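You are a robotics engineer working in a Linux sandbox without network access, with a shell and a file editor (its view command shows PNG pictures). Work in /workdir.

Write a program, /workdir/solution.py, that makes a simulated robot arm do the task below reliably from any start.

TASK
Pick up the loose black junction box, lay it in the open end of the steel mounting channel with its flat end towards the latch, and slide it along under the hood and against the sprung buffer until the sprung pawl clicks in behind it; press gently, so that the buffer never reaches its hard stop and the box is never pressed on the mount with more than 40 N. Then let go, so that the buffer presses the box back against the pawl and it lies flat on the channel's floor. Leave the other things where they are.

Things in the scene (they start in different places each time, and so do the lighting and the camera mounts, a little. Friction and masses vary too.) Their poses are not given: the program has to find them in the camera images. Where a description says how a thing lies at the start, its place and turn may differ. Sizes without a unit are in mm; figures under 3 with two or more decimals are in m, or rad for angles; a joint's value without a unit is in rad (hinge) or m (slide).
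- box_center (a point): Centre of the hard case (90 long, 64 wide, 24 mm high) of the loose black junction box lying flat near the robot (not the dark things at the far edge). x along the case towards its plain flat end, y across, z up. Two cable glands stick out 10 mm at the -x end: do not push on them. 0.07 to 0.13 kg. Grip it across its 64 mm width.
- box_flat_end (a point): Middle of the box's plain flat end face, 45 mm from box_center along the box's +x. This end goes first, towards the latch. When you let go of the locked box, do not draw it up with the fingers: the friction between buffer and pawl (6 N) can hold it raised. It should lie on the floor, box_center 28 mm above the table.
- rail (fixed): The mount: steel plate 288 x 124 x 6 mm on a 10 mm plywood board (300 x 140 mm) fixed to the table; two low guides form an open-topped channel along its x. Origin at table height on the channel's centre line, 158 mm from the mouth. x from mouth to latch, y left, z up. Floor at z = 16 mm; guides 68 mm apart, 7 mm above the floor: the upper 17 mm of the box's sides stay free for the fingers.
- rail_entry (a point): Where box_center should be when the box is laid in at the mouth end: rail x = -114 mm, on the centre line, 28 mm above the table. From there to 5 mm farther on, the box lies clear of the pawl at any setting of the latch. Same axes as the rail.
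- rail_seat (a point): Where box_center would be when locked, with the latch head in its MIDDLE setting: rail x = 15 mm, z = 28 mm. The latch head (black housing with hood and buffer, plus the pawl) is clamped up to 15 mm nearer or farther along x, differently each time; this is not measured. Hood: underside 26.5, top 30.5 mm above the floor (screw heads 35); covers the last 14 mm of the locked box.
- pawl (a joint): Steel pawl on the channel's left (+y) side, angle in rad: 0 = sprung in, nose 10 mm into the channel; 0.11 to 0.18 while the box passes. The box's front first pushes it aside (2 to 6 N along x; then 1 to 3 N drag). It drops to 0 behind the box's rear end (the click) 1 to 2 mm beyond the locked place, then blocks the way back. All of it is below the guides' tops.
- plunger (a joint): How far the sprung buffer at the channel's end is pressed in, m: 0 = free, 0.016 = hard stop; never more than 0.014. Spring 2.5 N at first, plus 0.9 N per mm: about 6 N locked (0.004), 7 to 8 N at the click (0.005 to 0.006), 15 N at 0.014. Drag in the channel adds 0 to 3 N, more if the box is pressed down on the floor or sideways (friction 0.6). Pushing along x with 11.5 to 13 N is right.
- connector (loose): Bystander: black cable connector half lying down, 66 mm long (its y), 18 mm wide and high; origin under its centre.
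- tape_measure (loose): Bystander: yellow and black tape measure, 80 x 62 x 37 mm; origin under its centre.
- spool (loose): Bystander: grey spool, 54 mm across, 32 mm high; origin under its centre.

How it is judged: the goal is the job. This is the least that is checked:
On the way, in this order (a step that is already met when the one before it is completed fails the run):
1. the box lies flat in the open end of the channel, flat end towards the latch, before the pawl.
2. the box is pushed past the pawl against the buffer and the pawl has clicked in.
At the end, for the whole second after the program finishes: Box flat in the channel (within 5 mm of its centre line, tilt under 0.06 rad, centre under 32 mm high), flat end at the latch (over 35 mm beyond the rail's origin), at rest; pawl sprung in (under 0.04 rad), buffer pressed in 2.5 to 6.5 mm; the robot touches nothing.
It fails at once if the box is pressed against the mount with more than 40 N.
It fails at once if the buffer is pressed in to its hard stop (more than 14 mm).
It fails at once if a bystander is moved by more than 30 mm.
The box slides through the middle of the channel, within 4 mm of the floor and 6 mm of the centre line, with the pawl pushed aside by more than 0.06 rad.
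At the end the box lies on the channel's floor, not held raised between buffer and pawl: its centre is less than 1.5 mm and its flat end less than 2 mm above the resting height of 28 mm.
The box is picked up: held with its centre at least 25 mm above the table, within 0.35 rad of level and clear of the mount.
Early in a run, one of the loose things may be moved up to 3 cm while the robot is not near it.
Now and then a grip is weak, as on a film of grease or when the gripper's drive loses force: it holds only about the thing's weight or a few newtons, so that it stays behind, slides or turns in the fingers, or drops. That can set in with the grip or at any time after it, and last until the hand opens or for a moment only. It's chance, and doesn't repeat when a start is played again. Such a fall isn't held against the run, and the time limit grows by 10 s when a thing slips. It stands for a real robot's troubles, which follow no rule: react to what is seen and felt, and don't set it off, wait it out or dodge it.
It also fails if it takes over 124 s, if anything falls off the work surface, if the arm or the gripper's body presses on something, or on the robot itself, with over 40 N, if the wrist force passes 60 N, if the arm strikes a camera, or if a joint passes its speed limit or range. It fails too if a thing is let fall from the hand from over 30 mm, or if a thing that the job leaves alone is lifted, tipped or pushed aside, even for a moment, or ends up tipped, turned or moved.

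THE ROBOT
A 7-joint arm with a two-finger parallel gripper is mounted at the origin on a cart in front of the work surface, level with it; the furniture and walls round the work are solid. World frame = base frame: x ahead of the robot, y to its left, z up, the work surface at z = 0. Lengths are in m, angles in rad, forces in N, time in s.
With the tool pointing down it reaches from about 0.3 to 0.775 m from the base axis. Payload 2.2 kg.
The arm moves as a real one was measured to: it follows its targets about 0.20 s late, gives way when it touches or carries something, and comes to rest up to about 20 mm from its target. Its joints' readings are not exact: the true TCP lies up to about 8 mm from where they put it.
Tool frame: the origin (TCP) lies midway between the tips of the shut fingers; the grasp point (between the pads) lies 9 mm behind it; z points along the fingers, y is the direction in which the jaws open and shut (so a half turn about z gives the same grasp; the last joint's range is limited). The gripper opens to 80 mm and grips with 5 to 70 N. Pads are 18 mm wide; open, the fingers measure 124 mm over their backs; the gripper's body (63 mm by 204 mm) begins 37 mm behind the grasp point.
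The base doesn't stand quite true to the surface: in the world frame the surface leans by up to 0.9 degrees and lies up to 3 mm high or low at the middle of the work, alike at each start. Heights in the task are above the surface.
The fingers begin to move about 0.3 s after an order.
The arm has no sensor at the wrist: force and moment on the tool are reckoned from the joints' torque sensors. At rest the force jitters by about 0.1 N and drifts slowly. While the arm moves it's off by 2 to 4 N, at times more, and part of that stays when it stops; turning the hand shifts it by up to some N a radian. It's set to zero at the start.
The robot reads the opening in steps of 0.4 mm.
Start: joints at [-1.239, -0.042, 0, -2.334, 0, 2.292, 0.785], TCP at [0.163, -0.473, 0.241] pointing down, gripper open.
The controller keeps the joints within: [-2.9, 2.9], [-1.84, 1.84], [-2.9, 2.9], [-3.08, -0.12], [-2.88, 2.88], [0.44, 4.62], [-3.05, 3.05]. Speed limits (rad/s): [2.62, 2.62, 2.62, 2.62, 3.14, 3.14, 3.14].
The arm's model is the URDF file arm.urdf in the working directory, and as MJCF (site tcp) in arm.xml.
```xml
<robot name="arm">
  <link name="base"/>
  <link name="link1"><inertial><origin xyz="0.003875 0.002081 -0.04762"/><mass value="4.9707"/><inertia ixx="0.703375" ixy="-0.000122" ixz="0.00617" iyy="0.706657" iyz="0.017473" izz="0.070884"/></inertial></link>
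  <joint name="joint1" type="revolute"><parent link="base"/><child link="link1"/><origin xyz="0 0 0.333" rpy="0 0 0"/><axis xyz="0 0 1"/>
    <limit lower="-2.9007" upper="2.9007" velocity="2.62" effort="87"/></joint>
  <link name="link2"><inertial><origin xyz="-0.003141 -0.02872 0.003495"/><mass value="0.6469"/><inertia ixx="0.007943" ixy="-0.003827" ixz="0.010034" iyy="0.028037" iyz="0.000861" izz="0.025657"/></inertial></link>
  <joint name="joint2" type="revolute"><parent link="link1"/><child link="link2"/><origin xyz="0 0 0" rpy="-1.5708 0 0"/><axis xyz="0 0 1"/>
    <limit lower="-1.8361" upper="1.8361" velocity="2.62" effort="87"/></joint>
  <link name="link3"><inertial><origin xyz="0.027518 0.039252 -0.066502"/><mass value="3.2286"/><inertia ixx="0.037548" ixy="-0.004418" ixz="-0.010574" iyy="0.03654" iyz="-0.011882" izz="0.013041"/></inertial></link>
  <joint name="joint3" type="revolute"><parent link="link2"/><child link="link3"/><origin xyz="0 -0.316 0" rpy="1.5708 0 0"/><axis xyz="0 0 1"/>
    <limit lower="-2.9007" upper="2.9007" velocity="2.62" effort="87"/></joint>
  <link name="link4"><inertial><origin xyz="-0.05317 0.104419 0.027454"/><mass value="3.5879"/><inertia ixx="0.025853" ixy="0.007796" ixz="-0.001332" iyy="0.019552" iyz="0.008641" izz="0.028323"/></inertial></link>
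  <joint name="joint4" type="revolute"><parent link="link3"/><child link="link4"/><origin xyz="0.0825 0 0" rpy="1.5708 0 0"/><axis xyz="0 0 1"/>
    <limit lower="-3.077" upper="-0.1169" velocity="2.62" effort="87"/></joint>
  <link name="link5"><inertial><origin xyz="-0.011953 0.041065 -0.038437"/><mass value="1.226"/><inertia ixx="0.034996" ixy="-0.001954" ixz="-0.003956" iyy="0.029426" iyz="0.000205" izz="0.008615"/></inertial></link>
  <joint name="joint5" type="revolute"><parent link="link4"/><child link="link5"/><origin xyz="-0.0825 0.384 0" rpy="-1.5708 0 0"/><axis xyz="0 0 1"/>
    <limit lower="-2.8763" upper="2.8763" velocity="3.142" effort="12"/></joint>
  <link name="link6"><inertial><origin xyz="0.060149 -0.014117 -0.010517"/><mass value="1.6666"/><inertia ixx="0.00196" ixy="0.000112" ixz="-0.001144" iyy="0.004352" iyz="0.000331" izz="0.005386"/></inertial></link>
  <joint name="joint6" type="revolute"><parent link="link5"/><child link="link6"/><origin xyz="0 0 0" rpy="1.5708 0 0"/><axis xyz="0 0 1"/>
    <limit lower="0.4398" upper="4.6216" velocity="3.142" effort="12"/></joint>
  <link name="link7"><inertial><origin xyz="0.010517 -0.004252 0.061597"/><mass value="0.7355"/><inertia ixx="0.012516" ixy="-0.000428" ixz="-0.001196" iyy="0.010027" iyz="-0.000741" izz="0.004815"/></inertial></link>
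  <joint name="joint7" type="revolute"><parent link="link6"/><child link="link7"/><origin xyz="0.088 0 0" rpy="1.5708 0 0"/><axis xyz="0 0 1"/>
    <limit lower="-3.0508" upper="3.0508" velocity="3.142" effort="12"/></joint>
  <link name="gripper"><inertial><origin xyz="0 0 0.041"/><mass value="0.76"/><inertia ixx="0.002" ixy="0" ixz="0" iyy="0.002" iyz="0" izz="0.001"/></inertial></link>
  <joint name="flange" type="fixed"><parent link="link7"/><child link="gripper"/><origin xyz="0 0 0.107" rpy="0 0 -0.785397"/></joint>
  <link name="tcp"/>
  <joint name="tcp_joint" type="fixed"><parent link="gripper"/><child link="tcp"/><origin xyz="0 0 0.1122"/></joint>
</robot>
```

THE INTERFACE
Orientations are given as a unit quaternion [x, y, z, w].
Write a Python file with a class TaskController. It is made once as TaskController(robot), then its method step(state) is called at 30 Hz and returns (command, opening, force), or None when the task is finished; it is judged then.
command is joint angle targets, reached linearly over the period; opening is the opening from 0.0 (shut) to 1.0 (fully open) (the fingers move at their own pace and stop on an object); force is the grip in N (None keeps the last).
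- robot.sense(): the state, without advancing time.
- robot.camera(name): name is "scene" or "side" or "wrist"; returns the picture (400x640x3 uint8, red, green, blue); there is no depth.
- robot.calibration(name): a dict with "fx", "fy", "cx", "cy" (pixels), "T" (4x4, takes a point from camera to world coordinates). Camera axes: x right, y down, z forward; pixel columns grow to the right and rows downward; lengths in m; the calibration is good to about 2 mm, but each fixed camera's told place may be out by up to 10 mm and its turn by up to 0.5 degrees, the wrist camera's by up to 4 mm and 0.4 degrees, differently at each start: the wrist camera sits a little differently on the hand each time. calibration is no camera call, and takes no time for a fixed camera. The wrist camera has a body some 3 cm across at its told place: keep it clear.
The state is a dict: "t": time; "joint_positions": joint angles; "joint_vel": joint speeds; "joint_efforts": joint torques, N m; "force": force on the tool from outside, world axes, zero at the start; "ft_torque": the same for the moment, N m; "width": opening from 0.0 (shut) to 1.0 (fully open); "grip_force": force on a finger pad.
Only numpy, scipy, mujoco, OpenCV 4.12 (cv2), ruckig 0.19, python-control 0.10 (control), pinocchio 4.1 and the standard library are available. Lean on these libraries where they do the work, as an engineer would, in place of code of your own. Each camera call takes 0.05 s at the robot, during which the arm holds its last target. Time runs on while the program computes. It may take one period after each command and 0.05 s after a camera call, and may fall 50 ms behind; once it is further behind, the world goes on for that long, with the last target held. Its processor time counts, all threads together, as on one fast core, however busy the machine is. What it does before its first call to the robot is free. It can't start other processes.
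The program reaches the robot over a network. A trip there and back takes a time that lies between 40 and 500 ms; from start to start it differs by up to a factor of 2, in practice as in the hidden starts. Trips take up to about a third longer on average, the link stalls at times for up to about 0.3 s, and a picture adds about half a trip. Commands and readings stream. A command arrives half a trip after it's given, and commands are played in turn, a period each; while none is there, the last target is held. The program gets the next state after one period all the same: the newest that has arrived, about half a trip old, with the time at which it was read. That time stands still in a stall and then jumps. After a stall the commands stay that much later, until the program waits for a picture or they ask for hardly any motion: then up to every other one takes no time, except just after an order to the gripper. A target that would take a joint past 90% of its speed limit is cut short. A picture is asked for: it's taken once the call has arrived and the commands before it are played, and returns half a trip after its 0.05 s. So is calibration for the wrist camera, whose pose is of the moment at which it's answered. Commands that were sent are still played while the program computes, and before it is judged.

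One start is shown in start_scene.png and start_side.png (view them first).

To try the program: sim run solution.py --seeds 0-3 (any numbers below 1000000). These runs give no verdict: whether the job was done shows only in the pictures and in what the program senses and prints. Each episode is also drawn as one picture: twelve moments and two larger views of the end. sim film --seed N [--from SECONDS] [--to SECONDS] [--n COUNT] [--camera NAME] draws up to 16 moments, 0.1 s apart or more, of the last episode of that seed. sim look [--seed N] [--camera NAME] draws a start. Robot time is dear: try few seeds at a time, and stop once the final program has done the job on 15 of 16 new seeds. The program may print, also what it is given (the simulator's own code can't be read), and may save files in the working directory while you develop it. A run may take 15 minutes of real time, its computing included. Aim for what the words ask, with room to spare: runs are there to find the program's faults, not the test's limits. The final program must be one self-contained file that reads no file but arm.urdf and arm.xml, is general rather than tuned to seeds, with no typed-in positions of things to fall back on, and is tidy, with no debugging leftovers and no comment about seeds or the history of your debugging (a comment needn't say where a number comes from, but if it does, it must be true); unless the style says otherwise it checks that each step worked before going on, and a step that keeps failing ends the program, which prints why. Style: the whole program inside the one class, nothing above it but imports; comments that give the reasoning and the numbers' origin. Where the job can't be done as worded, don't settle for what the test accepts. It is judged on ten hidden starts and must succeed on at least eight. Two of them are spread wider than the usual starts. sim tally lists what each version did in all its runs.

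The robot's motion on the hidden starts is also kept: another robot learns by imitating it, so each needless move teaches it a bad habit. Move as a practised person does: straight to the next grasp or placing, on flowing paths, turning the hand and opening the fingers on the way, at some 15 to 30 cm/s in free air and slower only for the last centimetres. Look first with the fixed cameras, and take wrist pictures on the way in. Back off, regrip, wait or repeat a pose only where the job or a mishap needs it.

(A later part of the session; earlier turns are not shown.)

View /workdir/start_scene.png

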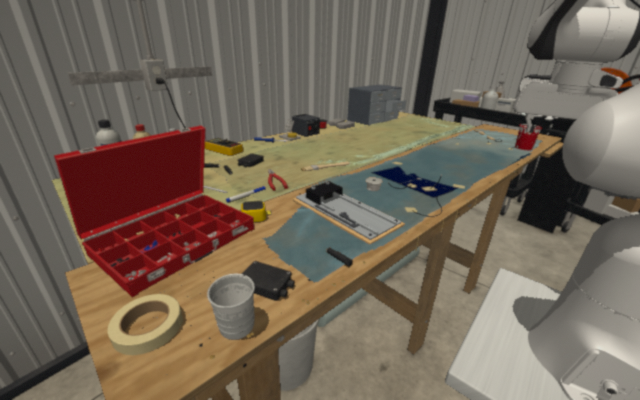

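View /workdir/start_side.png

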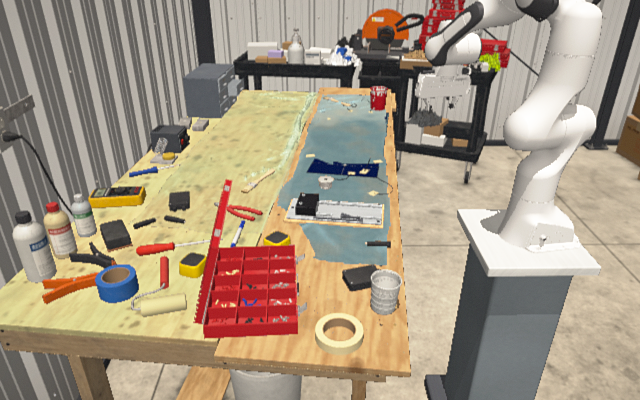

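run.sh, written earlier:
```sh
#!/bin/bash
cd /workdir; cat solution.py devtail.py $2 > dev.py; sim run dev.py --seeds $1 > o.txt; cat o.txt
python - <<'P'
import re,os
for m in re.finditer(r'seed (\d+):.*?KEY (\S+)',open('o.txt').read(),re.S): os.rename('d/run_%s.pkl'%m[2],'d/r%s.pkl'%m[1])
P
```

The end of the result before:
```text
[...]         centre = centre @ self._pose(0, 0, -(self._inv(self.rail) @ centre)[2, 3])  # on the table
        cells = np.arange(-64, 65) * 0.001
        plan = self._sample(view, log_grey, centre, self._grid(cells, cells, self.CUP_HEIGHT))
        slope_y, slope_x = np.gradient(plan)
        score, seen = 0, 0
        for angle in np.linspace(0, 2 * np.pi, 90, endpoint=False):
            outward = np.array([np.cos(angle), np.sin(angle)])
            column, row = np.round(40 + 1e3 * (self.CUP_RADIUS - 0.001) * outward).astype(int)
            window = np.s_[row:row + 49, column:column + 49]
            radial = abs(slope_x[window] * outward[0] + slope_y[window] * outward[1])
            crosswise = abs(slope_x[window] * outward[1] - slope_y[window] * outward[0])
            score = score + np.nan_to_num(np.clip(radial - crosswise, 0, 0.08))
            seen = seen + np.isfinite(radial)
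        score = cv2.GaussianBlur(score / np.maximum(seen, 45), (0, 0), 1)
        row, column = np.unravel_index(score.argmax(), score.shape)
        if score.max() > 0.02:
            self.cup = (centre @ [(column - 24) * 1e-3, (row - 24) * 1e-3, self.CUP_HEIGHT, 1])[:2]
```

```bash
cd /workdir && wc -l solution.py && sed -n 1,330p solution.py
```

```bash
cd /workdir && sed -n 330,660p solution.py
```

```bash
cd /workdir && sed -n 660,960p solution.py; cat run.sh ed.py devtail.py
```

```text
1011 solution.py
import itertools

import cv2
import mujoco
import numpy as np
import ruckig
from scipy.interpolate import BPoly, make_interp_spline
from scipy.ndimage import gaussian_filter1d, map_coordinates, uniform_filter1d
from scipy.optimize import least_squares
from scipy.spatial.transform import Rotation


class TaskController:
    """Lays the junction box in the mounting channel and latches it.

    The job is one generator (_job) that yields once per control period. Poses are 4x4
    matrices, lengths are in m. The "hand" frame is the tool frame turned half about x, so
    that its z points up: it then has the same axes as the box it holds and as the rail.
    """

    class Failure(Exception):
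        """A step that keeps failing; ends the program."""

    DT = 1 / 30
    CELL = 0.005  # of the plan views made from the fixed cameras

    # The arm behaves as a spring and damper (a Cartesian one plus one per joint) against dry
    # joint friction and a small load. All were fitted to logged free moves of this arm.
    TOOL_STIFFNESS = np.repeat([416.0, 18.3], 3)
    TOOL_DAMPING = np.repeat([38.0, 2.5], 3)
    JOINT_STIFFNESS = np.array([45.8, 39.0, 47.5, 35.4, 52.8, 40.0, 16.0])
    JOINT_DAMPING = np.array([5.7, 8.5, 5.7, 7.2, 4.9, 3.5, 1.9])
    JOINT_FRICTION = np.array([0.72, 0.96, 0.76, 1.17, 1.21, 1.08, 0.50])
    JOINT_BIAS = np.array([-0.03, 0.35, 0.11, -0.10, 0.07, 0.29, -0.02])
    TOOL_SAG = 4.8
    # True joint angles less their readings, fitted to wrist pictures of the rail from many poses.
    JOINT_OFFSETS = np.array([0.0, -0.0068, 0.0041, 0.0010, 0.0246, -0.0136, -0.0147])
    TOOL_TO_HAND = np.diag([1.0, -1.0, -1.0, 1.0])

    # Rail frame. Floor, resting height and seat are the task's; the entry is 1 mm into the span
    # it gives. Screws and washers (latch in its middle setting) were measured in wrist pictures.
    FLOOR = 0.016
    REST = 0.028
    HOVER = REST + 0.020  # the box's underside 13 mm above the guides
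    ENTRY = -0.113
    SEAT = 0.015
    HOOD_WASHERS = np.array([[0.0943, 0.028, 0.051], [0.0943, -0.028, 0.051]])
    PLATE_SCREWS = np.array([[-0.148, 0.052, 0.02], [-0.148, -0.052, 0.02], [-0.02, -0.052, 0.02]])

    # Box frame; the lid's four bright screws, measured in wrist pictures, front pair first.
    SCREW_X, SCREW_Y, LID = 0.038, 0.0251, 0.0135
    LID_SCREWS = np.array([[1, 1, 1], [1, -1, 1], [-1, -1, 1], [-1, 1, 1]]) * [SCREW_X, SCREW_Y, LID]

    # The grey cup on the bench is solid and taller than the gripper's body is high at a grasp.
    # Its size was measured in wrist pictures and by touch; its place is found in each run.
    CUP_RADIUS = 0.036
    CUP_HEIGHT = 0.090

    # Grip places along the box. The fingertips go 1 mm below its centre, 4 mm above the guides.
    # Ahead of GRIP_FOREMOST the fingers would meet the hood: 31 mm to its edge, less 11 mm of
    # finger and 10 mm for pressing past the locked place.
    GRIP_BEST = -0.004
    GRIP_FOREMOST = 0.010
    GRIP_HEIGHT = -0.001
    GRIP_FORCE = 40.0

    def __init__(self, robot):
        cv2.setNumThreads(1)
        self.robot = robot
        self.model = mujoco.MjModel.from_xml_path("arm.xml")
        self.data = mujoco.MjData(self.model)
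        self.state = None
        self.forces, self.tare = (0.0, 0.0), np.zeros(3)
        self.opening = 1.0
        self.holding = False
        self.lost_at = None
        self.laid = False
        self.latch = None
        self.table = self._grid(np.arange(0.24, 0.88, self.CELL), np.arange(-0.64, 0.64, self.CELL), 0)
        self.rail_templates = self._templates(self._rail_shape, 0.2, np.arange(0, 360, 7.5))
        self.box_templates = self._templates(self._box_shape, 0.1, np.arange(-90, 90, 7.5))
        self.cup_templates = self._templates(self._cup_shape, 0.07, [0])
        self.socket = self._ring_kernel(bright=[(0.003, 0.007)], dark=[(0, 0.0022)])
        self.washer = self._ring_kernel(bright=[(0.0025, 0.0047)], dark=[(0, 0.0018), (0.0058, 0.0075)])
        self.script = self._job()

    def step(self, state):
        if self.state is None or state["t"] > self.state["t"]:  # a stalled link repeats its last state
            self.forces = (self.forces[1], np.linalg.norm(state["force"] - self.tare))
        self.state = state
        try:
            next(self.script)
        except StopIteration:
            return None
        except self.Failure as why:
            print(f"Stopped at {state['t']:.1f} s: {why}")
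            return None
        return self.command, self.opening, self.GRIP_FORCE

    # ------------------------------------------------------------------ the job

    def _job(self):
        """Look, grip, lay, push, let go; the next look either confirms the job or restarts it."""
        self._aim(self._joints(), np.zeros(7), np.zeros(3))
        box = self._first_look()
        yield from self._look_at_rail()
        trouble = None
        for _ in range(7):
            box, view = yield from self._look_at_box(box)
            inside = self._in_channel(box)
            if inside:
                x, _, z = (self._inv(self.rail) @ box)[:3, 3] - [self.SEAT + self.latch, 0, self.REST]
                trouble = f"the box lies {x * 1e3:+.1f} mm from its seat, {z * 1e3:+.1f} mm from its resting height"
                # Without the pawl behind it the buffer would push the box 3 to 4 mm back.
                if x > -0.002 and z < 0.002:
                    print(f"Locked: {trouble}.")
                    return
            if trouble:
                print(f"Going on at {self.state['t']:.1f} s: {trouble}")
            if self.state["t"] > 100:  # a further round would not fit in the time limit
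                break
            place = self._choose_grip(box, view, inside)
            if place is None:
                box = yield from self._nudge(box)
                trouble = "the box had to be pushed clear of the cup"
                continue
            trouble = yield from self._grasp(box, place)
            if not inside:
                trouble = trouble or (yield from self._carry()) or (yield from self._lay())
            trouble = trouble or (yield from self._push_home())
            if self.holding:  # the box is, or has fallen, about here
                box = (self.lost_at if self._box_gone() else self._hand()) @ self.box_in_hand
                box[2, 3] = self.rail[2, 3] + 0.02
            yield from self._let_go()
        raise self.Failure(f"out of tries: {trouble}")

    def _first_look(self):
        """Rough places of rail, box and cup, and the wrist camera's true seat on the hand."""
        views = [self._fixed_view(name) for name in ("scene", "side")]
        self.wrist = self.robot.calibration("wrist")
        self.mount = self._seat_camera(self.robot.camera("wrist"))
        self.bench = self._bench(views)
        self.rail = self._rough_rail(views)
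        box = self._rough_box(views)
        self.cup = self._rough_cup(views, box)
        return box

    def _look_at_rail(self):
        """The way to the box leads over the rail: measure it and the latch's setting there."""
        for height in (0.25, 0.29):  # tipped to look ahead, the camera sees from mouth to hood
            yield from self._move(self.rail @ self._pose(-0.01, 0, height, pitch=-0.15))
            view = yield from self._wrist_view()
            if self._fit_rail(view, first=True):
                return
        raise self.Failure("the rail cannot be made out in the wrist picture")

    def _look_at_box(self, guess):
        """Go above the box's supposed place and measure it; look wider if it is not there."""
        wide = False
        for _ in range(6):
            x, y, _ = self._inv(self.rail)[:3] @ guess[:, 3]
            on_rail = abs(y) < 0.04 and -0.15 < x < 0.06
            if on_rail:  # from here the plate's screws, the pawl and the box's rear all show
                goal = self.rail @ self._pose(-0.055, 0, 0.15)
            else:
                goal = self._level(guess) @ self._pose(-0.002, 0, 0.115)
                if self._near_cup(guess):  # farther back and up, to have the rim in view
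                    goal = goal @ self._pose(-0.009, 0, 0.03)
            if wide:
                goal = goal @ self._pose(0, 0, 0.11)
            if self.pose[2, 3] < 0.1:  # rise clear of box and cup before turning
                self.opening = 1.0
                rise = self.pose[:3, 3] + [0, 0, 0.1 - self.pose[2, 3]]
                yield from self._move(goal, via=[rise], turn=(0.4, 1))
            else:
                yield from self._move(goal)
            view = yield from self._wrist_view()
            if on_rail:
                self._fit_rail(view)
            box = self._fit_box(view, guess)
            if box is None and on_rail:
                box = self._fit_box_under_hood(view)
            if box is None:
                if wide:
                    guess = self._rough_box([self._fixed_view(name) for name in ("scene", "side")])
                wide = not wide
            elif wide or abs((self._inv(self.pose) @ box)[1, 3]) > 0.065:
                guess, wide = box, False  # seen at a slant, it hides what lies beside it
            else:
                if self._near_cup(box):
                    self._fit_cup(view)
                return box, view
        raise self.Failure("the box cannot be found lying lid up")

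    def _in_channel(self, box):
        """Whether the box lies between the guides, having come in at the open end."""
        at = self._inv(self.rail) @ box
        inside = abs(at[1, 3]) < 0.005 and abs(at[2, 3] - self.REST) < 0.005 and at[0, 0] > 0.997
        return inside and -0.122 < at[0, 3] < (0.04 if self.laid else -0.106)

    def _cup_gap(self, box, place, aside=0.0):
        """Room between the cup's rim and the gripper's body (63 x 204 mm) at a grip."""
        if self.cup is None:
            return np.inf
        x, y, _ = self._inv(self._level(box))[:3] @ [*self.cup, 0, 1]
        return np.hypot(np.maximum(abs(x - place) - 0.0315, 0), max(abs(y) + aside - 0.102, 0)) - self.CUP_RADIUS

    def _choose_grip(self, box, view, inside):
        """The place along the box to grip, or None if the cup is in the way everywhere."""
        if inside:
            return self.GRIP_BEST
        places = np.arange(-0.030, 0.0345, 0.002)
        gap = self._cup_gap(box, places)
        # Costs are in m off the best place. Something black under a fingertip is the connector.
        xs, ys = np.arange(-0.012, 0.0125, 0.002), np.arange(0.040, 0.0585, 0.002)
        black = self._blackness(view["image"])
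        cost = abs(places - self.GRIP_BEST) + 0.05 * (places > self.GRIP_FOREMOST + 1e-6)
        cost += 3 * np.clip(0.009 - gap, 0, None)
        for i, place in enumerate(places):
            under = self._sample(view, black, box, self._grid(place + xs, np.r_[ys, -ys], 0))
            cost[i] += 1.5 * np.mean(under > 1.0)
        cost = np.where(gap > 0.005, cost, np.inf)
        return places[cost.argmin()] if np.isfinite(cost.min()) else None

    def _nudge(self, box):
        """Push the box sideways off the cup with shut fingers, just far enough for a grip."""
        level = self._level(box)
        cup = (self._inv(level) @ [*self.cup, 0, 1])[1]
        side = np.sign(cup)
        way = next(d for d in np.arange(0.004, 0.15, 0.002) if self._cup_gap(box, self.GRIP_BEST, d) > 0.011)
        # A quarter turn puts the body's narrow side to the cup, and the hand leans away from it
        # as far as need be. The fingers (18 mm wide) come down 3.5 mm clear of the lid's edge.
        for lean in np.radians(np.arange(0, 26, 5)):
            offset = 0.0355 + 0.009 / np.cos(lean) + 0.010 * np.tan(lean)
            room = abs(cup) - self.CUP_RADIUS - (offset + 0.0315 * np.cos(lean) - 0.046 * np.sin(lean))
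            if room > 0.007:
                break
        if room < 0:
            raise self.Failure("no room for the hand between box and cup")
        start = level @ self._pose(0, side * offset, 0.002, yaw=side * np.pi / 2, pitch=-lean)
        self.opening = 0.0
        above = start[:3, 3] + [0, 0, 0.11]
        yield from self._move(start, via=[above, above], turn=(0, 0.6))
        shift = self._pose(*(-side * way * level[:3, 1]))
        yield from self._move(self._pose(*(-side * 0.0035 * level[:3, 1])) @ shift @ start, speed=0.06)
        return shift @ box

    def _grasp(self, box, place):
        """Come down over the box and grip it. Like the steps below, returns None or the trouble."""
        goal = box @ self._pose(place, 0, self.GRIP_HEIGHT)
        above = goal[:3, 3] + goal[:3, 2] * 0.75 * (self.pose[2, 3] - goal[2, 3])
        if not (yield from self._move(goal, via=[above, above], turn=(0, 0.55), speed=0.2, brake=0.3)):
            return "the hand met something on its way down"
        return (yield from self._close_on(box))

    def _close_on(self, box):
        for attempt in range(2):
            if attempt:
                print("The grip feels weak: taking it again.")
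                yield from self._let_go()
            self.opening = 0.0
            yield from self._wait(1.8, until=lambda: self._grip_firm() or self.state["width"] < 0.6)
            if not 0.74 < self.state["width"] < 0.86:  # 64 mm is 0.8
                return "the fingers did not close on the box"
            if self._grip_firm():
                break
        # The pads centre and square the box; its place along them and its pitch remain.
        seen = self._inv(self._hand()) @ box
        self.box_in_hand = self._pose(seen[0, 3], 0, seen[2, 3], pitch=-np.arcsin(seen[2, 0]))
        self.holding = True
        return None

    def _carry(self):
        """Lift the box and bring it over the open end, high enough to clear connector and mount."""
        start = self.pose
        # Rise at a slant: away from the cup, else backwards, as the organiser's catches overhang.
        away = start[:2, 3] - self.cup if self._near_cup(start, 0.16) else -start[:2, 0]
        lift = start[:3, 3] + [*(0.012 * away / np.linalg.norm(away)), max(0.075 - start[2, 3], 0.03)]
        goal = self._hand_for(self.ENTRY, 0, self.HOVER)
        if (yield from self._move(goal, via=[lift, lift, goal[:3, 3] + [0, 0, 0.03]], turn=(0.15, 0.85))):
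            return None
        if self._box_gone():
            return "the box was lost on the way"
        # Opening here would drop it, so put it back where there was room for it.
        yield from self._move(start, via=[lift, lift] if self.pose[2, 3] > 0.05 else [], turn=(0, 0.6), speed=0.1)
        return "the box met something on the way"

    def _lay(self):
        """Measure box and channel in one picture, then lower the box between the guides."""
        for attempt in range(3):
            if attempt:
                print("The box came down on a guide: lifting it again.")
                yield from self._move(self._hand_for(self.ENTRY, 0, self.HOVER), speed=0.1)
            view = yield from self._wrist_view()
            if self._box_gone():
                return "the box was lost on the way"
            slipped = self._fit_box_in_hand(view)
            self._fit_rail(view)
            goal = self._hand_for(self.ENTRY, 0, self.REST)
            above = goal[:3, 3] + goal[:3, 2] * 0.85 * (self.pose[2, 3] - goal[2, 3])
            # A soft landing; 2 N down at the very end makes sure of the floor.
            yield from self._move(goal, via=[above, above, above], turn=(0, 0.4), speed=0.05, brake=0.04,
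                                  push=lambda done: np.array([0, 0, np.interp(done, [0.93, 1], [0, -2.0])]))
            yield from self._settle()
            if self._box_gone():
                return "the box was lost while it was lowered"
            if slipped:  # once let go it lies flat and can be gripped afresh
                return "the box slipped in the fingers"
            if (self._inv(goal) @ self._hand())[2, 3] < 0.003:  # on a guide it would be 7 mm
                break
        else:
            return "the box would not go in between the guides"
        self.laid = True
        # A grip at the front, forced by the cup, or a weak one will not do for the push.
        if -self.box_in_hand[0, 3] > self.GRIP_FOREMOST + 0.002 or not self._grip_firm():
            box = self._hand() @ self.box_in_hand
            yield from self._let_go()
            yield from self._move(box @ self._pose(self.GRIP_BEST, 0, self.GRIP_HEIGHT), speed=0.15)
            return (yield from self._close_on(box))
        return None

    def _push_home(self):
        """Slide the box along the floor and press it some 4 mm past its seat.

        That is 8 mm of buffer: 2 mm past the latest click and 6 mm short of the limit. The arm
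        gives way, so it is asked for the force that should be needed (spring plus 3 N of drag)
        along with the path. So asked, it was measured to stop about 1.5 mm short of its goal.
        """
        self.laid = True
        seat = self.SEAT + self.latch
```

```text
        seat = self.SEAT + self.latch
        start, aside, height = self._held_box()
        end = seat + 0.0055
        ahead, up = self.rail[:3, 0], self.rail[:3, 2]

        def push(done):
            pressed = start + done * (end - start) - (seat - 0.004)
            spring = np.interp(pressed, [-0.001, 0, 0.014], [0, 2.5, 15.1])
            return (3.0 * min(20 * done, 1) + spring) * ahead - 3.0 * up

        if not (yield from self._move(self._hand_for(end, aside / 2, height), speed=0.09, brake=0.07, push=push)):
            trouble = "the box was lost or stuck in the channel"
        else:
            yield from self._settle()
            for _ in range(3):  # more drag than allowed for: lean in a little more
                if self._held_box()[0] > seat + 0.0028 or (self.tare - self.state["force"]) @ ahead > 13.0:
                    break
                for _ in range(5):
                    self._aim(self.q, self.rub, self.push + 0.5 * ahead)
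                    yield
                yield from self._settle()
            trouble = None if self._held_box()[0] > seat + 0.002 else "the box would not go past its seat"
        # Ease off before the fingers open, or the unloaded arm would spring forward.
        pressing = self.push
        yield from self._move(self._hand_for(min(self._held_box()[0], seat), aside / 2, height), speed=0.06,
                              push=lambda done: pressing + (-2.0 * up - pressing) * done)
        return trouble

    def _let_go(self):
        """Open fully before moving on, so that the fingers cannot draw the box up."""
        self.holding, self.lost_at = False, None
        self.opening = 1.0
        yield from self._wait(3.0, until=lambda: self.state["width"] > 0.96)
        if self.state["width"] < 0.9:
            raise self.Failure("the gripper does not open")

    def _hand_for(self, x, y, z):
        """The hand's pose that puts the held box square to the rail with its centre there."""
        return self.rail @ self._pose(x, y, z) @ self._inv(self.box_in_hand)

    def _held_box(self):
        """The held box's centre in the rail's frame."""
        return (self._inv(self.rail) @ self._hand() @ self.box_in_hand)[:3, 3]

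    def _grip_firm(self):
        return self.state["grip_force"] > 0.5 * self.GRIP_FORCE

    def _box_gone(self):
        """Once the box is out the fingers close; remember where the hand was then."""
        if self.holding and self.lost_at is None and self.state["width"] < 0.7:
            self.lost_at = self._hand()
        return self.lost_at is not None

    # ------------------------------------------------------------------ motion

    def _kinematics(self, q):
        """The hand's pose and Jacobian."""
        self.data.qpos[:] = q
        mujoco.mj_kinematics(self.model, self.data)
        mujoco.mj_comPos(self.model, self.data)
        jacobian = np.zeros((6, 7))
        mujoco.mj_jacSite(self.model, self.data, jacobian[:3], jacobian[3:], 0)
        tool = np.eye(4)
        tool[:3, :3], tool[:3, 3] = self.data.site_xmat[0].reshape(3, 3), self.data.site_xpos[0]
        return tool @ self.TOOL_TO_HAND, jacobian

    def _joints(self):
        return self.state["joint_positions"] + self.JOINT_OFFSETS

    def _hand(self):
        return self._kinematics(self._joints())[0]

    def _solve(self, pose, q):
        """Joint angles for pose, by Newton steps from q. Joint 3 stays put and fixes the elbow."""
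        for _ in range(2):
            now, jacobian = self._kinematics(q)
            turn = cv2.Rodrigues(pose[:3, :3] @ now[:3, :3].T)[0].ravel()
            q = q + np.linalg.solve(np.vstack([jacobian, np.eye(7)[2]]), np.r_[pose[:3, 3] - now[:3, 3], turn, 0])
        return q

    def _stiffness(self, jacobian):
        return jacobian.T * self.TOOL_STIFFNESS @ jacobian + np.diag(self.JOINT_STIFFNESS)

    def _aim(self, q, rub, push, velocity=np.zeros(7), acceleration=np.zeros(7)):
        """Set the targets that keep the arm at q, pressing with the force push.

        The link is too slow for feedback on the path, so the targets lead q by the torque the
        arm will need, divided by its stiffness. rub is the share of each joint's friction.
        """
        self.pose, jacobian = self._kinematics(q)
        inertial = np.zeros(7)
        mujoco.mj_forward(self.model, self.data)
        mujoco.mj_mulM(self.model, self.data, inertial, acceleration)
        weight = self.TOOL_SAG + (1.0 if self.holding else 0.0)
        wrench = self.TOOL_DAMPING * (jacobian @ velocity) + np.r_[push + [0, 0, weight], 0, 0, 0]
        torque = (inertial + jacobian.T @ wrench + self.JOINT_DAMPING * velocity
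                  + self.JOINT_FRICTION * rub + self.JOINT_BIAS)
        self.command = q - self.JOINT_OFFSETS + np.linalg.solve(self._stiffness(jacobian), torque)
        self.q, self.rub, self.push = q, rub, push

    def _start_from_reading(self):
        """Plan on from where the arm really rests; friction takes up its gap to the targets."""
        q = self._joints()
        gap = self._stiffness(self._kinematics(q)[1]) @ (self.q - q)
        self._aim(q, np.clip(self.rub + gap / self.JOINT_FRICTION, -1, 1), self.push)

    def _plan(self, goal, via, turn, speed, brake):
        """Joint angles and share of the way done, per period, along a Bezier curve to goal."""
        start = self.pose
        curve = BPoly(np.array([start[:3, 3], *via, goal[:3, 3]])[:, None], [0, 1])
        spin = Rotation.from_matrix(goal[:3, :3] @ start[:3, :3].T).as_rotvec()
        if abs(self.q[6] - spin[2]) > 2.9:  # the last joint has to go the other way round
            spin *= 1 - 2 * np.pi / np.linalg.norm(spin)
        fine = np.linspace(0, 1, 481)
        steps = np.linalg.norm(np.diff(curve(fine), axis=0), axis=1) + 1e-9
        share = np.clip((np.r_[0, steps.cumsum()] / steps.sum() - turn[0]) / (turn[1] - turn[0]), 0, 1)[::8]
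        poses = np.tile(np.eye(4), (len(share), 1, 1))
        poses[:, :3, 3] = curve(fine[::8])
        poses[:, :3, :3] = Rotation.from_rotvec(np.outer(share ** 2 * (3 - 2 * share), spin)).as_matrix() @ start[:3, :3]
        knots = np.array(list(itertools.accumulate(poses[1:], lambda q, pose: self._solve(pose, q), initial=self.q)))
        limits = self.model.jnt_range + [0.05, -0.05]
        if np.any(knots < limits[:, 0]) or np.any(knots > limits[:, 1]) or abs(np.diff(knots, axis=0)).max() > 0.5:
            raise self.Failure("the way leaves the arm's reach")
        joints = make_interp_spline(fine[::8], knots)
        # A radian of the fastest joint counts as 0.2 m of way, which keeps it under 1.5 rad/s.
        swings = 0.2 * abs(np.diff(joints(fine), axis=0)).max(1)
        way = np.r_[0, np.linalg.norm([steps, swings], 3, axis=0).cumsum()]

        wish, timing = ruckig.InputParameter(1), ruckig.Trajectory(1)
        wish.current_position, wish.target_position = [0.0], [way[-1]]
        wish.max_velocity, wish.max_jerk = [speed], [7 * speed]
        wish.max_acceleration, wish.min_acceleration = [0.6], [-brake]
        ruckig.Ruckig(1).calculate(wish, timing)
        times = np.arange(-2, timing.duration / self.DT + 2) * self.DT  # two periods to take up friction
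        gone = np.array([timing.at_time(np.clip(t, 0, timing.duration))[0][0] for t in times])
        return joints(np.interp(gone, way, fine)), gone / way[-1]

    def _friction_along(self, path):
        """Each joint's direction of travel, known in advance: made up for late, friction would
        hold the arm back and then let it overshoot. Stretches under 0.7 mrad are not worth it."""
        rubs = np.tile(self.rub, (len(path), 1))
        for joint, steps in enumerate(np.diff(path, axis=0).T):
            moving = np.flatnonzero(abs(steps) > 1e-5)
            for stretch in np.split(moving, np.flatnonzero(np.diff(np.sign(steps[moving]))) + 1):
                if abs(steps[stretch].sum()) > 0.0007:
                    rubs[max(stretch[0], 1):, joint] = np.sign(steps[stretch[0]])
        return uniform_filter1d(rubs, 3, axis=0, mode="nearest")

    def _move(self, goal, via=(), turn=(0, 1), speed=0.3, brake=0.6, push=None):
        """Flow to goal on a curve drawn towards the via points.

        The hand turns within the given share of the way. push(share done) is the force to
        press with; by default any such force fades out. Brakes along the curve and returns
        False if the box is lost or the hand meets something.
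        """
        path, shares = self._plan(goal, via, turn, speed, brake)
        velocities = np.gradient(path, self.DT, axis=0)
        accelerations = uniform_filter1d(np.gradient(velocities, self.DT, axis=0), 3, axis=0, mode="constant")
        accelerations[-1] = 0
        playback = make_interp_spline(np.arange(len(path)),
                                      np.stack([path, velocities, accelerations, self._friction_along(path)], 1), k=1)
        pressing, lost, period, pace = self.push, self._box_gone(), 0, 1
        while pace > 0 and period <= len(path) - 1:
            q, velocity, acceleration, rub = playback(period)
            done = shares[int(period)]
            self._aim(q, rub, push(done) if push else pressing * max(1 - period / 6, 0),
                      velocity * pace, acceleration * pace ** 2)
            yield
            # The force reading is off by 4 N or more, and a mere tap shows as one high
            # reading; 13 N unasked for in two readings running is a real obstacle.
            unasked = min(self.forces) - max(np.linalg.norm(self.push), np.linalg.norm(pressing))
            if pace < 1 or (self._box_gone() and not lost) or unasked > 13:
                pace -= 1 / (2 + round(30 * speed))
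            period += pace
        self._aim(self.q, self.rub, self.push)
        return pace == 1

    def _wait(self, seconds, until=lambda: False):
        for _ in range(round(seconds / self.DT)):
            if until():
                return
            yield

    def _settle(self):
        """Wait for a reading of the arm at rest, taken after the last target has arrived."""
        fresh = self.state["t"] + self.trip + 0.1
        yield from self._wait(1.5, until=lambda: self.state["t"] > fresh
                              and np.abs(self.state["joint_vel"]).max() < 0.015)

    def _wrist_view(self):
        """A picture, taken once the lagging arm has come to rest."""
        yield from self._wait(0.13)
        image = self.robot.camera("wrist")
        self.state = self.robot.sense()
        self.tare = self.state["force"]  # pictures are taken in free air
        self._start_from_reading()
        return self._view(image, self.wrist, self.pose @ self.mount)

    # ------------------------------------------------------------------ geometry

    @staticmethod
    def _pose(x, y, z, yaw=0.0, pitch=0.0):
        pose = np.eye(4)
        pose[:3, :3], pose[:3, 3] = Rotation.from_euler("ZY", [yaw, pitch]).as_matrix(), (x, y, z)
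        return pose

    @staticmethod
    def _inv(pose):
        return np.linalg.inv(pose)

    @staticmethod
    def _shifted(pose, change):
        """pose moved by a translation and a rotation vector, both in its own axes."""
        delta = np.eye(4)
        delta[:3, :3], delta[:3, 3] = Rotation.from_rotvec(change[3:6]).as_matrix(), change[:3]
        return pose @ delta

    def _level(self, pose):
        """pose laid parallel to the table, which the rail shows best."""
        at = self._inv(self.rail) @ pose
        return self.rail @ self._pose(*at[:3, 3], yaw=np.arctan2(at[1, 0], at[0, 0]))

    def _near_cup(self, pose, within=0.19):
        return self.cup is not None and np.linalg.norm(pose[:2, 3] - self.cup) < within

    @staticmethod
    def _grid(xs, ys, z):
        """Points with x along the columns and y along the rows."""
        x, y = np.meshgrid(xs, ys)
        return np.stack([x, y, np.full_like(x, z)], -1)

    @staticmethod
    def _view(image, calibration, pose):
        return {"image": image.astype(np.float32), "pose": pose,
                "focus": np.array([calibration["fx"], calibration["fy"]]),
                "centre": np.array([calibration["cx"], calibration["cy"]])}

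    def _project(self, view, frame, points):
        to_camera = self._inv(view["pose"]) @ frame
        points = points @ to_camera[:3, :3].T + to_camera[:3, 3]
        return points[..., :2] / points[..., 2:] * view["focus"] + view["centre"]

    def _cast(self, view, frame, pixels, z):
        """Where the rays through pixels meet frame's plane at height z."""
        camera = self._inv(frame) @ view["pose"]
        rays = np.c_[(pixels - view["centre"]) / view["focus"], np.ones(len(pixels))] @ camera[:3, :3].T
        return camera[:3, 3] + rays * (z - camera[2, 3]) / rays[:, 2:]

    def _sample(self, view, channel, frame, points):
        """The channel's values at a grid of frame's points; NaN outside the picture."""
        pixels = self._project(view, frame, points).astype(np.float32)
        return cv2.remap(channel, pixels, None, cv2.INTER_LINEAR, borderValue=(np.nan,) * 3)

    @staticmethod
    def _mean(values, axis):
        """Mean of what is not NaN; 0 where nothing is."""
        return np.nansum(values, axis) / np.maximum(np.isfinite(values).sum(axis), 1)

    # ------------------------------------------------------------------ fixed cameras

    def _fixed_view(self, name):
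        before = self.robot.sense()["t"]
        image = self.robot.camera(name)
        if name == "side":  # a picture takes one and a half trips and 0.05 s
            self.trip = np.clip((self.robot.sense()["t"] - before - 0.05) / 1.5, 0.1, 0.5)
        calibration = self.robot.calibration(name)
        view = self._view(image, calibration, calibration["T"])
        # Walls, floor and robot fill much of the picture and are grey: take out the light's tint.
        some = view["image"][::4, ::4]
        high, low = self._high_low(some)
        tint = np.median((some / high[..., None])[(low > 0.7 * high) & (high > 70)], axis=0)
        view["image"] /= tint / tint.max()
        return view

    @staticmethod
    def _high_low(image):
        red, green, blue = cv2.split(image)
        return np.maximum(np.maximum(red, green), blue) + 1, np.minimum(np.minimum(red, green), blue) + 1

    def _blackness(self, image):
        """How much darker than the usual pixel, as a log ratio. Deep colours do not count, but
        the light's tint (up to a third in saturation) does no harm."""
        high, low = self._high_low(image)
        level = np.log(high + 3 * np.maximum(0.7 * high - low, 0) + 5)
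        return np.clip(np.nanmedian(level[::4, ::4]) - level, 0, 1.3)

    def _paleness(self, image):
        low = self._high_low(image)[1]
        return np.minimum(low / np.nanpercentile(low[::2, ::2], 96), 1) ** 2

    def _greyness(self, image):
        high, low = self._high_low(image)
        return np.clip((low / high - 0.73) / 0.12, 0, 1) * (self._blackness(image) < 0.7)

    def _templates(self, shape, size, yaws):
        """Plan view kernels, one per yaw, from shape(x, |y|): a list of weighted areas."""
        count = 2 * round(size / self.CELL) + 1
        fine = (np.arange(3 * count) - (3 * count - 1) / 2) * self.CELL / 3
        templates = []
        for yaw in np.radians(yaws):
            local = self._grid(fine, fine, 0) @ self._pose(0, 0, 0, yaw)[:3, :3]
            kernel = sum(weight * area / area.sum() for weight, area in shape(local[..., 0], abs(local[..., 1])))
            templates.append((yaw, kernel.reshape(count, 3, count, 3).sum((1, 3)).astype(np.float32)))
        return templates

    @staticmethod
    def _rail_shape(x, y):
        """The plate as far as the housing, and a band around that."""
        around = (x > -0.184) & (x < 0.03) & (y < 0.095) & ((x < -0.16) | (y > 0.064))
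        return [(1, (x > -0.158) & (x < 0.035) & (y < 0.062)), (-1, around)]

    @staticmethod
    def _box_shape(x, y):
        around = (abs(x) < 0.075) & (y < 0.068) & ((abs(x) > 0.056) | (y > 0.048))
        return [(1, (abs(x) < 0.045) & (y < 0.032)), (-1, around)]

    @staticmethod
    def _cup_shape(x, y):
        radius = np.hypot(x, y)
        return [(1, radius < 0.028), (-1, (radius > 0.045) & (radius < 0.07))]

    def _plan_view(self, views, feature, heights):
        """The feature on the table's grid, averaged over the views and the heights, so that
        only what stands there in both views counts in full. Unseen cells get the mean."""
        plan = np.mean([feature(self._sample(view, view["image"], np.eye(4), self.table + [0, 0, z]))
                        for view in views for z in heights], 0, dtype=np.float32)
        return np.nan_to_num(plan, nan=np.nanmean(plan))

    def _bench(self, views):
        """Cells in reach and on the bench: that is wood and a blue mat, all around it is grey."""
        pictures = [self._sample(view, view["image"], np.eye(4), self.table) for view in views]
```

```text
        pictures = [self._sample(view, view["image"], np.eye(4), self.table) for view in views]
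        coloured = np.all([low < 0.85 * high for high, low in map(self._high_low, pictures)], 0)
        share = cv2.blur(coloured.astype(np.float32), (41, 41), borderType=cv2.BORDER_CONSTANT)
        reach = np.linalg.norm(self.table, axis=2)
        return (share > 0.15) & (reach > 0.3) & (reach < 0.78)

    def _best_match(self, plan, templates, weight):
        """Score and pose of the best template match, weighted by the map weight(yaw)."""
        best = (-np.inf, None)
        for yaw, kernel in templates:
            score = cv2.filter2D(plan, -1, kernel) * weight(yaw) * self.bench
            peak = np.unravel_index(score.argmax(), score.shape)
            if score[peak] > best[0]:
                best = (score[peak], self._pose(*self.table[peak], yaw))
        return best

    def _rough_rail(self, views):
        """A pale plate that has the black housing some 80 mm ahead of its origin."""
        housing = cv2.blur(self._plan_view(views, self._blackness, [0.035]), (15, 15))

        def housing_ahead(yaw):
            shift = np.c_[np.eye(2), -0.08 / self.CELL * np.array([np.cos(yaw), np.sin(yaw)])]
            return cv2.warpAffine(housing, shift, housing.shape[::-1])

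        score, rail = self._best_match(self._plan_view(views, self._paleness, [self.FLOOR]),
                                       self.rail_templates, housing_ahead)
        if score < 0.05:
            raise self.Failure("the fixed cameras do not show the rail")
        return rail

    def _rough_box(self, views):
        """A black rectangle other than the latch's housing; its ends are told apart later."""
        away = np.linalg.norm(self.table - self.rail[:3] @ [0.08, 0, 0, 1], axis=2) > 0.11
        score, box = self._best_match(self._plan_view(views, self._blackness, [0.012]),
                                      self.box_templates, lambda yaw: away)
        if score < 0.2:
            raise self.Failure("the fixed cameras do not show the box")
        return box @ self._pose(0, 0, 0.012)

    def _rough_cup(self, views, box):
        """Where a grey column stands near the box, or None."""
        local = (self.table - self.rail[:3, 3]) @ self.rail[:3, :3]
        off_rail = (abs(local[..., 0] + 0.014) > 0.18) | (abs(local[..., 1]) > 0.10)
        distance = np.linalg.norm(self.table - box[:3, 3], axis=2)
        score, cup = self._best_match(self._plan_view(views, self._greyness, np.linspace(0.01, 0.085, 5)),
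                                      self.cup_templates, lambda yaw: off_rail & (distance > 0.06) & (distance < 0.42))
        return cup[:2, 3] if score > 0.25 else None

    # ------------------------------------------------------------------ wrist camera

    def _seat_camera(self, image):
        """The camera's pose on the hand, with its told place corrected from the open fingers.

        The black pads show against the floor. Their inner bulges give distance and side
        offset, their upper outline the pads' front edge. That edge is 9 mm ahead of the TCP
        and, as touching the plate showed, 5 mm above where the fingertips meet things.
        """
        mount = self._inv(self._kinematics(self.state["joint_positions"])[0]) @ self.wrist["T"]
        grey = cv2.GaussianBlur(image.astype(np.float32).mean(2), (0, 0), 0.7)
        marks = []
        for columns in (np.arange(150, 250), np.arange(579, 469, -1)):  # each from outside in
            window = grey[285:385, columns]
            dark = (window < (np.percentile(window, 10) + np.median(window[:10])) / 2).astype(np.uint8)
            count, labels, stats, _ = cv2.connectedComponentsWithStats(
                cv2.morphologyEx(dark, cv2.MORPH_OPEN, np.ones((5, 5))))
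            pad = labels == 1 + stats[1:, 4].argmax() if count > 1 else dark
            inner = np.array([np.flatnonzero(row).max() for row in pad if row.any()])
            if len(inner) < 50:
                return mount
            bulge = np.sort(inner[22:50])[-8:].mean() + 0.5
            top = pad[:, int(bulge) - 30:int(bulge) - 12].argmax(0).mean() - 0.5
            marks.append([np.interp(bulge, np.arange(len(columns)), columns), 285 + top])
        # From pictures of open and shut fingers: the bulges look 74.6 mm apart at the depth of
        # the tips' edge, and their middle 0.75 mm left of the fingers' true middle.
        depth = self.wrist["fx"] * 0.0746 / (marks[1][0] - marks[0][0])
        column, row = np.mean(marks, 0)
        edge = depth * np.array([(column - self.wrist["cx"]) / self.wrist["fx"],
                                 (row - self.wrist["cy"]) / self.wrist["fy"], 1]) + [0.00075, 0, 0]
        seat = [0.009, 0, 0.005] - mount[:3, :3] @ edge
        if np.linalg.norm(seat - mount[:3, 3]) < 0.008:  # more than that would be a misreading
            mount[:3, 3] = seat
        return mount

    def _unhidden(self, view):
        """1 in the wrist picture, but NaN where the fingers or the held box are."""
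        mask = np.ones(view["image"].shape[:2], np.float32)
        gap = 0.04 * self.state["width"]
        blocks = [(self.pose, [(-0.012, 0.012), (side * (gap - 0.006), side * (gap + 0.018)), (0.003, 0.035)])
                  for side in (1, -1)]
        blocks += [(self.pose, [(-0.012, 0.012), (side * gap, side * (gap + 0.03)), (0.02, 0.045)]) for side in (1, -1)]
        if self.holding:
            blocks.append((self.pose @ self.box_in_hand, [(-0.045, 0.047), (-0.0335, 0.0335), (-0.013, 0.013)]))
        for frame, sides in blocks:
            corners = self._project(view, frame, np.array(list(itertools.product(*sides))))
            cv2.fillConvexPoly(mask, cv2.convexHull(corners.astype(np.int32)), np.nan)
        return mask

    def _fit_rail(self, view, first=False):
        """Refine the rail's pose (at first also the latch's setting); False if it won't fit.

        The steel and plywood edges are taken in red minus blue, where shadows leave little mark.
        """
        image, mask = view["image"], self._unhidden(view)
        warm, log_grey = (image[..., 0] - image[..., 2]) * mask, np.log(image.mean(2) + 5) * mask
        # How far the pose may stray from the start: along x, y, z, then about x, y, z. Roll
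        # shows badly from close by, so later pictures leave it nearly alone.
        trust = np.array([0.01, 0.01, 0.01, 0.005, 0.005, 0.03] if first
                         else [0.003, 0.005, 0.005, 0.0007, 0.003, 0.02])
        pivot = self._pose(self.ENTRY, 0, self.FLOOR)
        start, change = self._align_rail(view, warm, log_grey, first) @ pivot, np.zeros(6)

        def posed(change):
            return self._shifted(start, change) @ self._inv(pivot)

        for reach in (0.004, 0.002, 0.0012):
            points, pixels = self._rail_edges(view, warm, posed(change), reach)
            screws, spots = self._plate_screws(view, log_grey, posed(change), 2 * reach)

            def misses(change):
                rail = posed(change)
                base = self._project(view, rail, points)
                line = self._project(view, rail, points + [0.01, 0, 0]) - base
                across = ((pixels - base) * line[:, ::-1]) @ [1, -1] / np.linalg.norm(line, axis=1)
                return np.r_[across, 2 * (self._project(view, rail, screws) - spots).ravel(), change / trust]

            fit = least_squares(misses, change, loss="soft_l1", f_scale=0.7, x_scale=trust, ftol=1e-3)
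            change = fit.x
        good = np.sum(abs(fit.fun[:len(points)]) < 1.0)
        if good < max(15, 0.5 * len(points)) or (first and len(screws) < 2):
            return False
        self.rail = posed(change)
        if first:
            self.latch = self._find_latch(view, log_grey)
        return self.latch is not None

    def _align_rail(self, view, warm, log_grey, wide):
        """Search sideways and in yaw for the plate's two long edges, and along for its screws."""
        span, turn = (40, 0.22) if wide else (9, 0.02)  # mm and rad
        strip = self._grid(np.arange(-0.08, 0.085, 0.004), np.arange(-span - 68, span + 68.5) * 1e-3, 0.015)
        best = (-np.inf, None)
        for yaw in np.arange(-turn, turn + 1e-6, 0.01):
            middle = self.rail @ self._pose(-0.07, 0, 0, yaw)
            slope = gaussian_filter1d(self._mean(np.diff(self._sample(view, warm, middle, strip), axis=0), 1), 1.5)
            left, right = slope[130:130 + 2 * span], -slope[6:6 + 2 * span]  # 124 mm apart
            score = np.clip(left, 0, None) * np.clip(right, 0, None)
            if score.max() > best[0]:
                best = (score.max(), middle @ self._pose(0.07, (score.argmax() - span + 0.5) * 1e-3, 0))
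        rail = best[1]
        if wide:
            shifts = np.arange(-0.045, 0.045, 0.0005)
            score = sum(self._respond(view, log_grey, rail, screw, shifts, 0.003, self.socket).max(0)
                        for screw in self.PLATE_SCREWS)
            rail = rail @ self._pose(shifts[score.argmax()], 0, 0)
        return rail

    @staticmethod
    def _ring_kernel(bright, dark):
        """Contrast between two sets of rings, each given as (inner, outer) radii, at 0.5 mm."""
        radius = np.hypot(*np.mgrid[-15:16, -15:16]) * 0.0005
        areas = [sum((radius >= inner) & (radius <= outer) for inner, outer in rings) for rings in (bright, dark)]
        return (areas[0] / areas[0].sum() - areas[1] / areas[1].sum()).astype(np.float32)

    def _respond(self, view, log_grey, rail, point, xs, reach, kernel):
        """The kernel's response at offsets xs (0.5 mm steps) and up to reach aside from point."""
        aside = round(reach / 0.0005) + 15
        grid = self._grid(xs[0] + np.arange(-15, len(xs) + 15) * 0.0005, np.arange(-aside, aside + 1) * 0.0005, 0)
        patch = self._sample(view, log_grey, rail, grid + point)
        seen = cv2.erode(np.isfinite(patch).astype(np.uint8), np.ones(kernel.shape))
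        return (cv2.filter2D(np.nan_to_num(patch), -1, kernel) * seen)[15:-15, 15:-15]

    def _plate_screws(self, view, log_grey, rail, reach):
        """The plate's screws that can be made out, and their pixels."""
        offsets = np.arange(-round(reach / 0.0005), round(reach / 0.0005) + 1) * 0.0005
        screws, pixels = [], []
        for screw in self.PLATE_SCREWS:
            response = self._respond(view, log_grey, rail, screw, offsets, reach, self.socket)
            if response.max() > 0.15 and response.all():
                weight = np.clip(response - 0.8 * response.max(), 0, None)
                centre = np.average(self._grid(offsets, offsets, 0).reshape(-1, 3), 0, weight.ravel())
                screws.append(screw)
                pixels.append(self._project(view, rail, screw + centre))
        return np.reshape(screws, (-1, 3)), np.reshape(pixels, (-1, 2))

    def _find_latch(self, view, log_grey):
        """The latch's setting from the two bright washers on its black hood, or None."""
        shifts = np.arange(-0.02, 0.02, 0.0005)
        score = np.min([self._respond(view, log_grey, self.rail, washer, shifts, 0.002, self.washer).max(0)
                        for washer in self.HOOD_WASHERS], 0)
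        if score.max() < 0.2:
            return None
        return np.average(shifts, weights=np.clip(score - 0.8 * score.max(), 0, None))

    def _rail_edges(self, view, warm, rail, reach):
        """Points on the long edges of plate and board, and the pixels those edges are seen at."""
        camera = self._inv(rail)[:3] @ view["pose"][:, 3]
        edges = []  # y, z, and the direction in y that leads onto the plywood
        for side in (1, -1):
            # The outline is a slab's upper edge, unless the camera sees the slab's side.
            edges.append((0.070 * side, 0.010 if camera[1] * side < 0.070 else 0.0, -side))
            # On the left the latch's bar (out to 59 mm, 7 mm high) may hide the plate's edge.
            if side < 0 or (0.059 - camera[1]) * 0.007 / (camera[2] - 0.023) < 0.002:
                edges.append((0.062 * side, self.FLOOR if camera[1] * side < 0.062 else 0.010, side))
        xs = np.arange(-0.152, 0.024, 0.008)
        offsets = np.arange(-reach - 0.001, reach + 0.001, 0.0001)
        found = []
        for y, z, towards in edges:
            scans = self._grid(np.add.outer(xs, np.linspace(-0.003, 0.003, 5)).ravel(), y + towards * offsets, z)
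            values = self._sample(view, warm, rail, scans).reshape(len(offsets), len(xs), 5).mean(2)
            for x, slope in zip(xs, gaussian_filter1d(values.T, 4, order=1, mode="nearest")):
                if np.isfinite(slope).all() and slope.max() > 0.5 and 5 < slope.argmax() < len(offsets) - 6:
                    seen = self._project(view, rail, np.array([x, y + towards * offsets[slope.argmax()], z]))
                    found.append([x, y, z, *seen])
        return np.hsplit(np.reshape(found, (-1, 5)), [3])

    def _screw_heads(self, view, near):
        """Pixels of the round bright spots that have a lid screw's size (6 mm) at the point near."""
        radius = 0.003 * view["focus"][0] / (self._inv(view["pose"]) @ [*near, 1])[2]
        log_grey = cv2.morphologyEx(np.log(view["image"].mean(2) + 5), cv2.MORPH_CLOSE,  # fills the cross slots
                                    np.ones((2 * round(0.25 * radius) + 1,) * 2))
        log_grey = cv2.GaussianBlur(log_grey, (0, 0), 0.08 * radius)
        # Glints and shadows would pull a centroid, so go by the outline: first count the
        # directions in which it gets darker one radius out, then fit an ellipse.
        smooth = cv2.GaussianBlur(log_grey, (0, 0), 0.12 * radius)
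        slope_y, slope_x = np.gradient(smooth * radius)
        rays = np.exp(2j * np.pi * np.arange(32) / 32)
        votes = np.zeros_like(smooth)
        for ray in rays[::2]:
            darker = np.clip(cv2.addWeighted(slope_x, -ray.real, slope_y, -ray.imag, 0), 0, 0.5)
            votes += np.roll(darker, (-round(radius * ray.imag), -round(radius * ray.real)), (0, 1))
        votes = cv2.GaussianBlur(votes, (0, 0), 0.35 * radius)
        rows, columns = np.nonzero((votes == cv2.dilate(votes, np.ones((2 * int(radius) + 1,) * 2))) & (votes > 2.5))
        centres = columns + 1j * rows
        harmonics = np.c_[np.ones(32), rays.real, rays.imag, (rays ** 2).real, (rays ** 2).imag]
        radii = np.arange(0.64, 1.45, 0.04) * radius
        for _ in range(3):
            scans = centres[:, None, None] + rays[:, None] * radii
            values = map_coordinates(log_grey, [scans.imag, scans.real], order=1, mode="nearest")
            drop = -gaussian_filter1d(values, 2, order=1, mode="nearest")
            outline = radii[drop.argmax(2)]
            weight = crisp = drop.max(2) > 0.012
            for _ in range(5):
                weighted = harmonics.T * (weight[:, None] + 1e-3)
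                shape = np.linalg.solve(weighted @ harmonics, weighted @ outline[..., None])[..., 0]
                miss = abs(outline - shape @ harmonics.T) / (0.05 * radius + 0.25)
                weight = crisp / (1 + miss ** 4)
            centres = centres + shape[:, 1] + 1j * shape[:, 2]
        roundness = weight.mean(1) * (np.hypot(shape[:, 3], shape[:, 4]) < 0.22 * shape[:, 0])
        centres = centres[np.argsort(-roundness)[:min(14, np.sum(roundness > 0.7))]]
        return np.c_[centres.real, centres.imag]

    def _fit_box(self, view, guess):
        """The box's pose from its four lid screws, or None."""
        plane = self._level(guess)
        pixels = self._screw_heads(view, plane[:3] @ [0, 0, self.LID, 1])
        spots = self._cast(view, plane, pixels, self.LID)[:, :2] @ [1, 1j]
        black = self._blackness(view["image"])
        best = (1.5, None)  # worst miss allowed, in pixels
        for front, rear in itertools.permutations(range(len(spots)), 2):
            side = spots[front] - spots[rear]
            if not 0.06 < abs(side) < 0.1:
                continue
            off = abs(spots[[front, rear], None] - 1j * side * 2 / 3 - spots)
            corners = [front, *off.argmin(1), rear]
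            if off.min(1).max() > 0.011 or front > corners[2]:  # each rectangle only once
                continue
            centre = spots[corners].mean()
            start = plane @ self._pose(centre.real, centre.imag, 0, np.angle(side))
            for tilt in (0.01, 0.5):  # it lies flat, unless it fell on something
                fit = least_squares(
                    lambda c: np.r_[(self._project(view, self._shifted(start, c), self.LID_SCREWS) - pixels[corners]).ravel(),
                                    0.4 * c[3:5] / tilt], np.zeros(6), x_scale=[0.001] * 3 + [0.01] * 3, ftol=1e-4)
                box, miss = self._shifted(start, fit.x), abs(fit.fun).max()
                if miss < 1.0:
                    break
            if miss < best[0] and self._lid_is_black(view, black, box):
                best = (miss, box)
        box = best[1]
        if box is None:
            return None
        # The glands are two black stubs with a gap between them and free corners beside them.
        evidence = 0.15 * box[:3, 0] @ guess[:3, 0]
        for end in (1, -1):
            beyond = end * np.array([0.051, 0.052, 0.053])
            stubs = self._sample(view, black, box, self._grid(beyond, [-0.016, -0.012, 0.012, 0.016], 0.003))
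            free = self._sample(view, black, box, self._grid(beyond, [-0.029, 0.0, 0.029], 0.003))
            evidence -= end * np.nan_to_num(stubs.mean() + max(stubs.mean() - free.mean(), 0), nan=0.6)
        return box if evidence > 0 else box @ self._pose(0, 0, 0, np.pi)

    def _lid_is_black(self, view, black, box):
        lid = self._sample(view, black, box, self._grid(np.linspace(-0.03, 0.03, 7), np.linspace(-0.024, 0.024, 7), self.LID))
        return np.sum(lid > 0.15) > 0.8 * np.isfinite(lid).sum()

    def _screw_pairs(self, view, frame, pixels):
        """Middles and yaws, in frame, of the spots that pair up as screws across the lid.

        The two are taken to be equally high in frame; their spacing gives that height.
        """
        camera = self._inv(frame)[:3] @ view["pose"][:, 3]
        rays = self._cast(view, frame, pixels, camera[2] - 1) - camera
        for left, right in itertools.permutations(rays, 2):
            across = left - right
#!/bin/bash
cd /workdir; cat solution.py devtail.py $2 > dev.py; sim run dev.py --seeds $1 > o.txt; cat o.txt
python - <<'P'
import re,os
for m in re.finditer(r'seed (\d+):.*?KEY (\S+)',open('o.txt').read(),re.S): os.rename('d/run_%s.pkl'%m[2],'d/r%s.pkl'%m[1])
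P
def sub(a,b,fn='solution.py'):
    s=open(fn).read(); assert s.count(a)==1,(s.count(a),a); open(fn,'w').write(s.replace(a,b))
def between(a,b,new,fn='solution.py'):
    s=open(fn).read(); i=s.index(a); j=s.index(b,i); open(fn,'w').write(s[:i]+new+s[j:])

import pickle, os, time
np.set_printoptions(precision=2, suppress=True, linewidth=200)
_Base = TaskController
def sh(T): return None if T is None else np.r_[T[:3,3]*1e3,Rotation.from_matrix(T[:3,:3]).as_euler('xyz')*1e3].round(1)
class TaskController(_Base):
    def __init__(s, robot):
        s.log=[]; s.views=[]; s.raw={}; s.ev=[]
        class Rb:
            def sense(_): return robot.sense()
            def calibration(_,n): c=robot.calibration(n); s.raw.setdefault('cal'+n,c); return c
            def camera(_,n): i=robot.camera(n); s.raw.setdefault(n,i); return i
        super().__init__(Rb())
    def P(s,*a): print('%.2f'%s.state['t'],*a)
    def step(s, st):
        s.raw.setdefault('st',st)
        try: r=super().step(st)
        except Exception:
            import traceback; print(traceback.format_exc()); r=None
        if r is not None: s.log.append((s.state,s.command.copy(),s.pose.copy(),s.push.copy(),s.opening,s.q.copy()))
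        else:
            key='%.5f'%s.raw['calscene']['T'][0,3]; print('KEY',key)
            pickle.dump(dict(log=s.log,views=s.views,raw=s.raw,rail=s.rail,latch=s.latch),open('d/run_%s.pkl'%key,'wb'))
        return r
    def _first_look(s):
        b=super()._first_look(); s.P('rough',sh(s.rail)[[0,1,5]],sh(b)[[0,1,5]],s.cup,'mount',s.mount[:3,3]*1e3,'trip %.2f'%s.trip); return b
    def _wrist_view(s):
        want=s.pose; v=yield from super()._wrist_view()
        s.P('pic err',sh(s._inv(want)@s.pose),'v %.3f'%abs(s.state['joint_vel']).max(),'F',s.state['force'])
        s.views.append(dict(image=v['image'].astype('u1'),pose=v['pose'],state=s.state,rail=s.rail,holding=s.holding,bih=getattr(s,'box_in_hand',None),cup=s.cup)); return v
    def _fit_rail(s,v,first=False):
        r=super()._fit_rail(v,first); s.P('  rail',r,sh(s.rail@s._pose(s.ENTRY,0,0)),'latch %.1f'%(1e3*(s.latch or 0))); return r
    def _fit_box(s,v,g):
        b=super()._fit_box(v,g); s.P('  box',sh(b),None if b is None else sh(s._inv(s.rail)@b)); return b
    def _fit_box_under_hood(s,v):
        b=super()._fit_box_under_hood(v); s.P('  FINAL',None if b is None else sh(s._inv(s.rail@s._pose(s.SEAT+s.latch,0,s.REST))@b)); return b
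    def _fit_box_in_hand(s,v):
        o=s.box_in_hand; r=super()._fit_box_in_hand(v); s.P('  inhand slip',r,sh(s._inv(o)@s.box_in_hand),sh(s.box_in_hand)); return r
    def _fit_cup(s,v):
        super()._fit_cup(v); s.P('  cup',s.cup*1e3)
    def _choose_grip(s,b,v,i):
        p=super()._choose_grip(b,v,i); s.P('  grip',p,'gap',None if p is None else s._cup_gap(b,p)); return p
    def _close_on(s,b):
        r=yield from super()._close_on(b); s.P('closed',r,'w %.3f'%s.state['width'],'%.1f'%s.state['grip_force'],sh(s._inv(s._hand())@b),'F',s.state['force']); return r
    def _settle(s):
        yield from super()._settle(); s.P('settled err',sh(s._inv(s.pose)@s._hand()),'F',s.rail[:3,:3].T@s.state['force'],'M',s.state['ft_torque'],'w %.3f'%s.state['width'])
```

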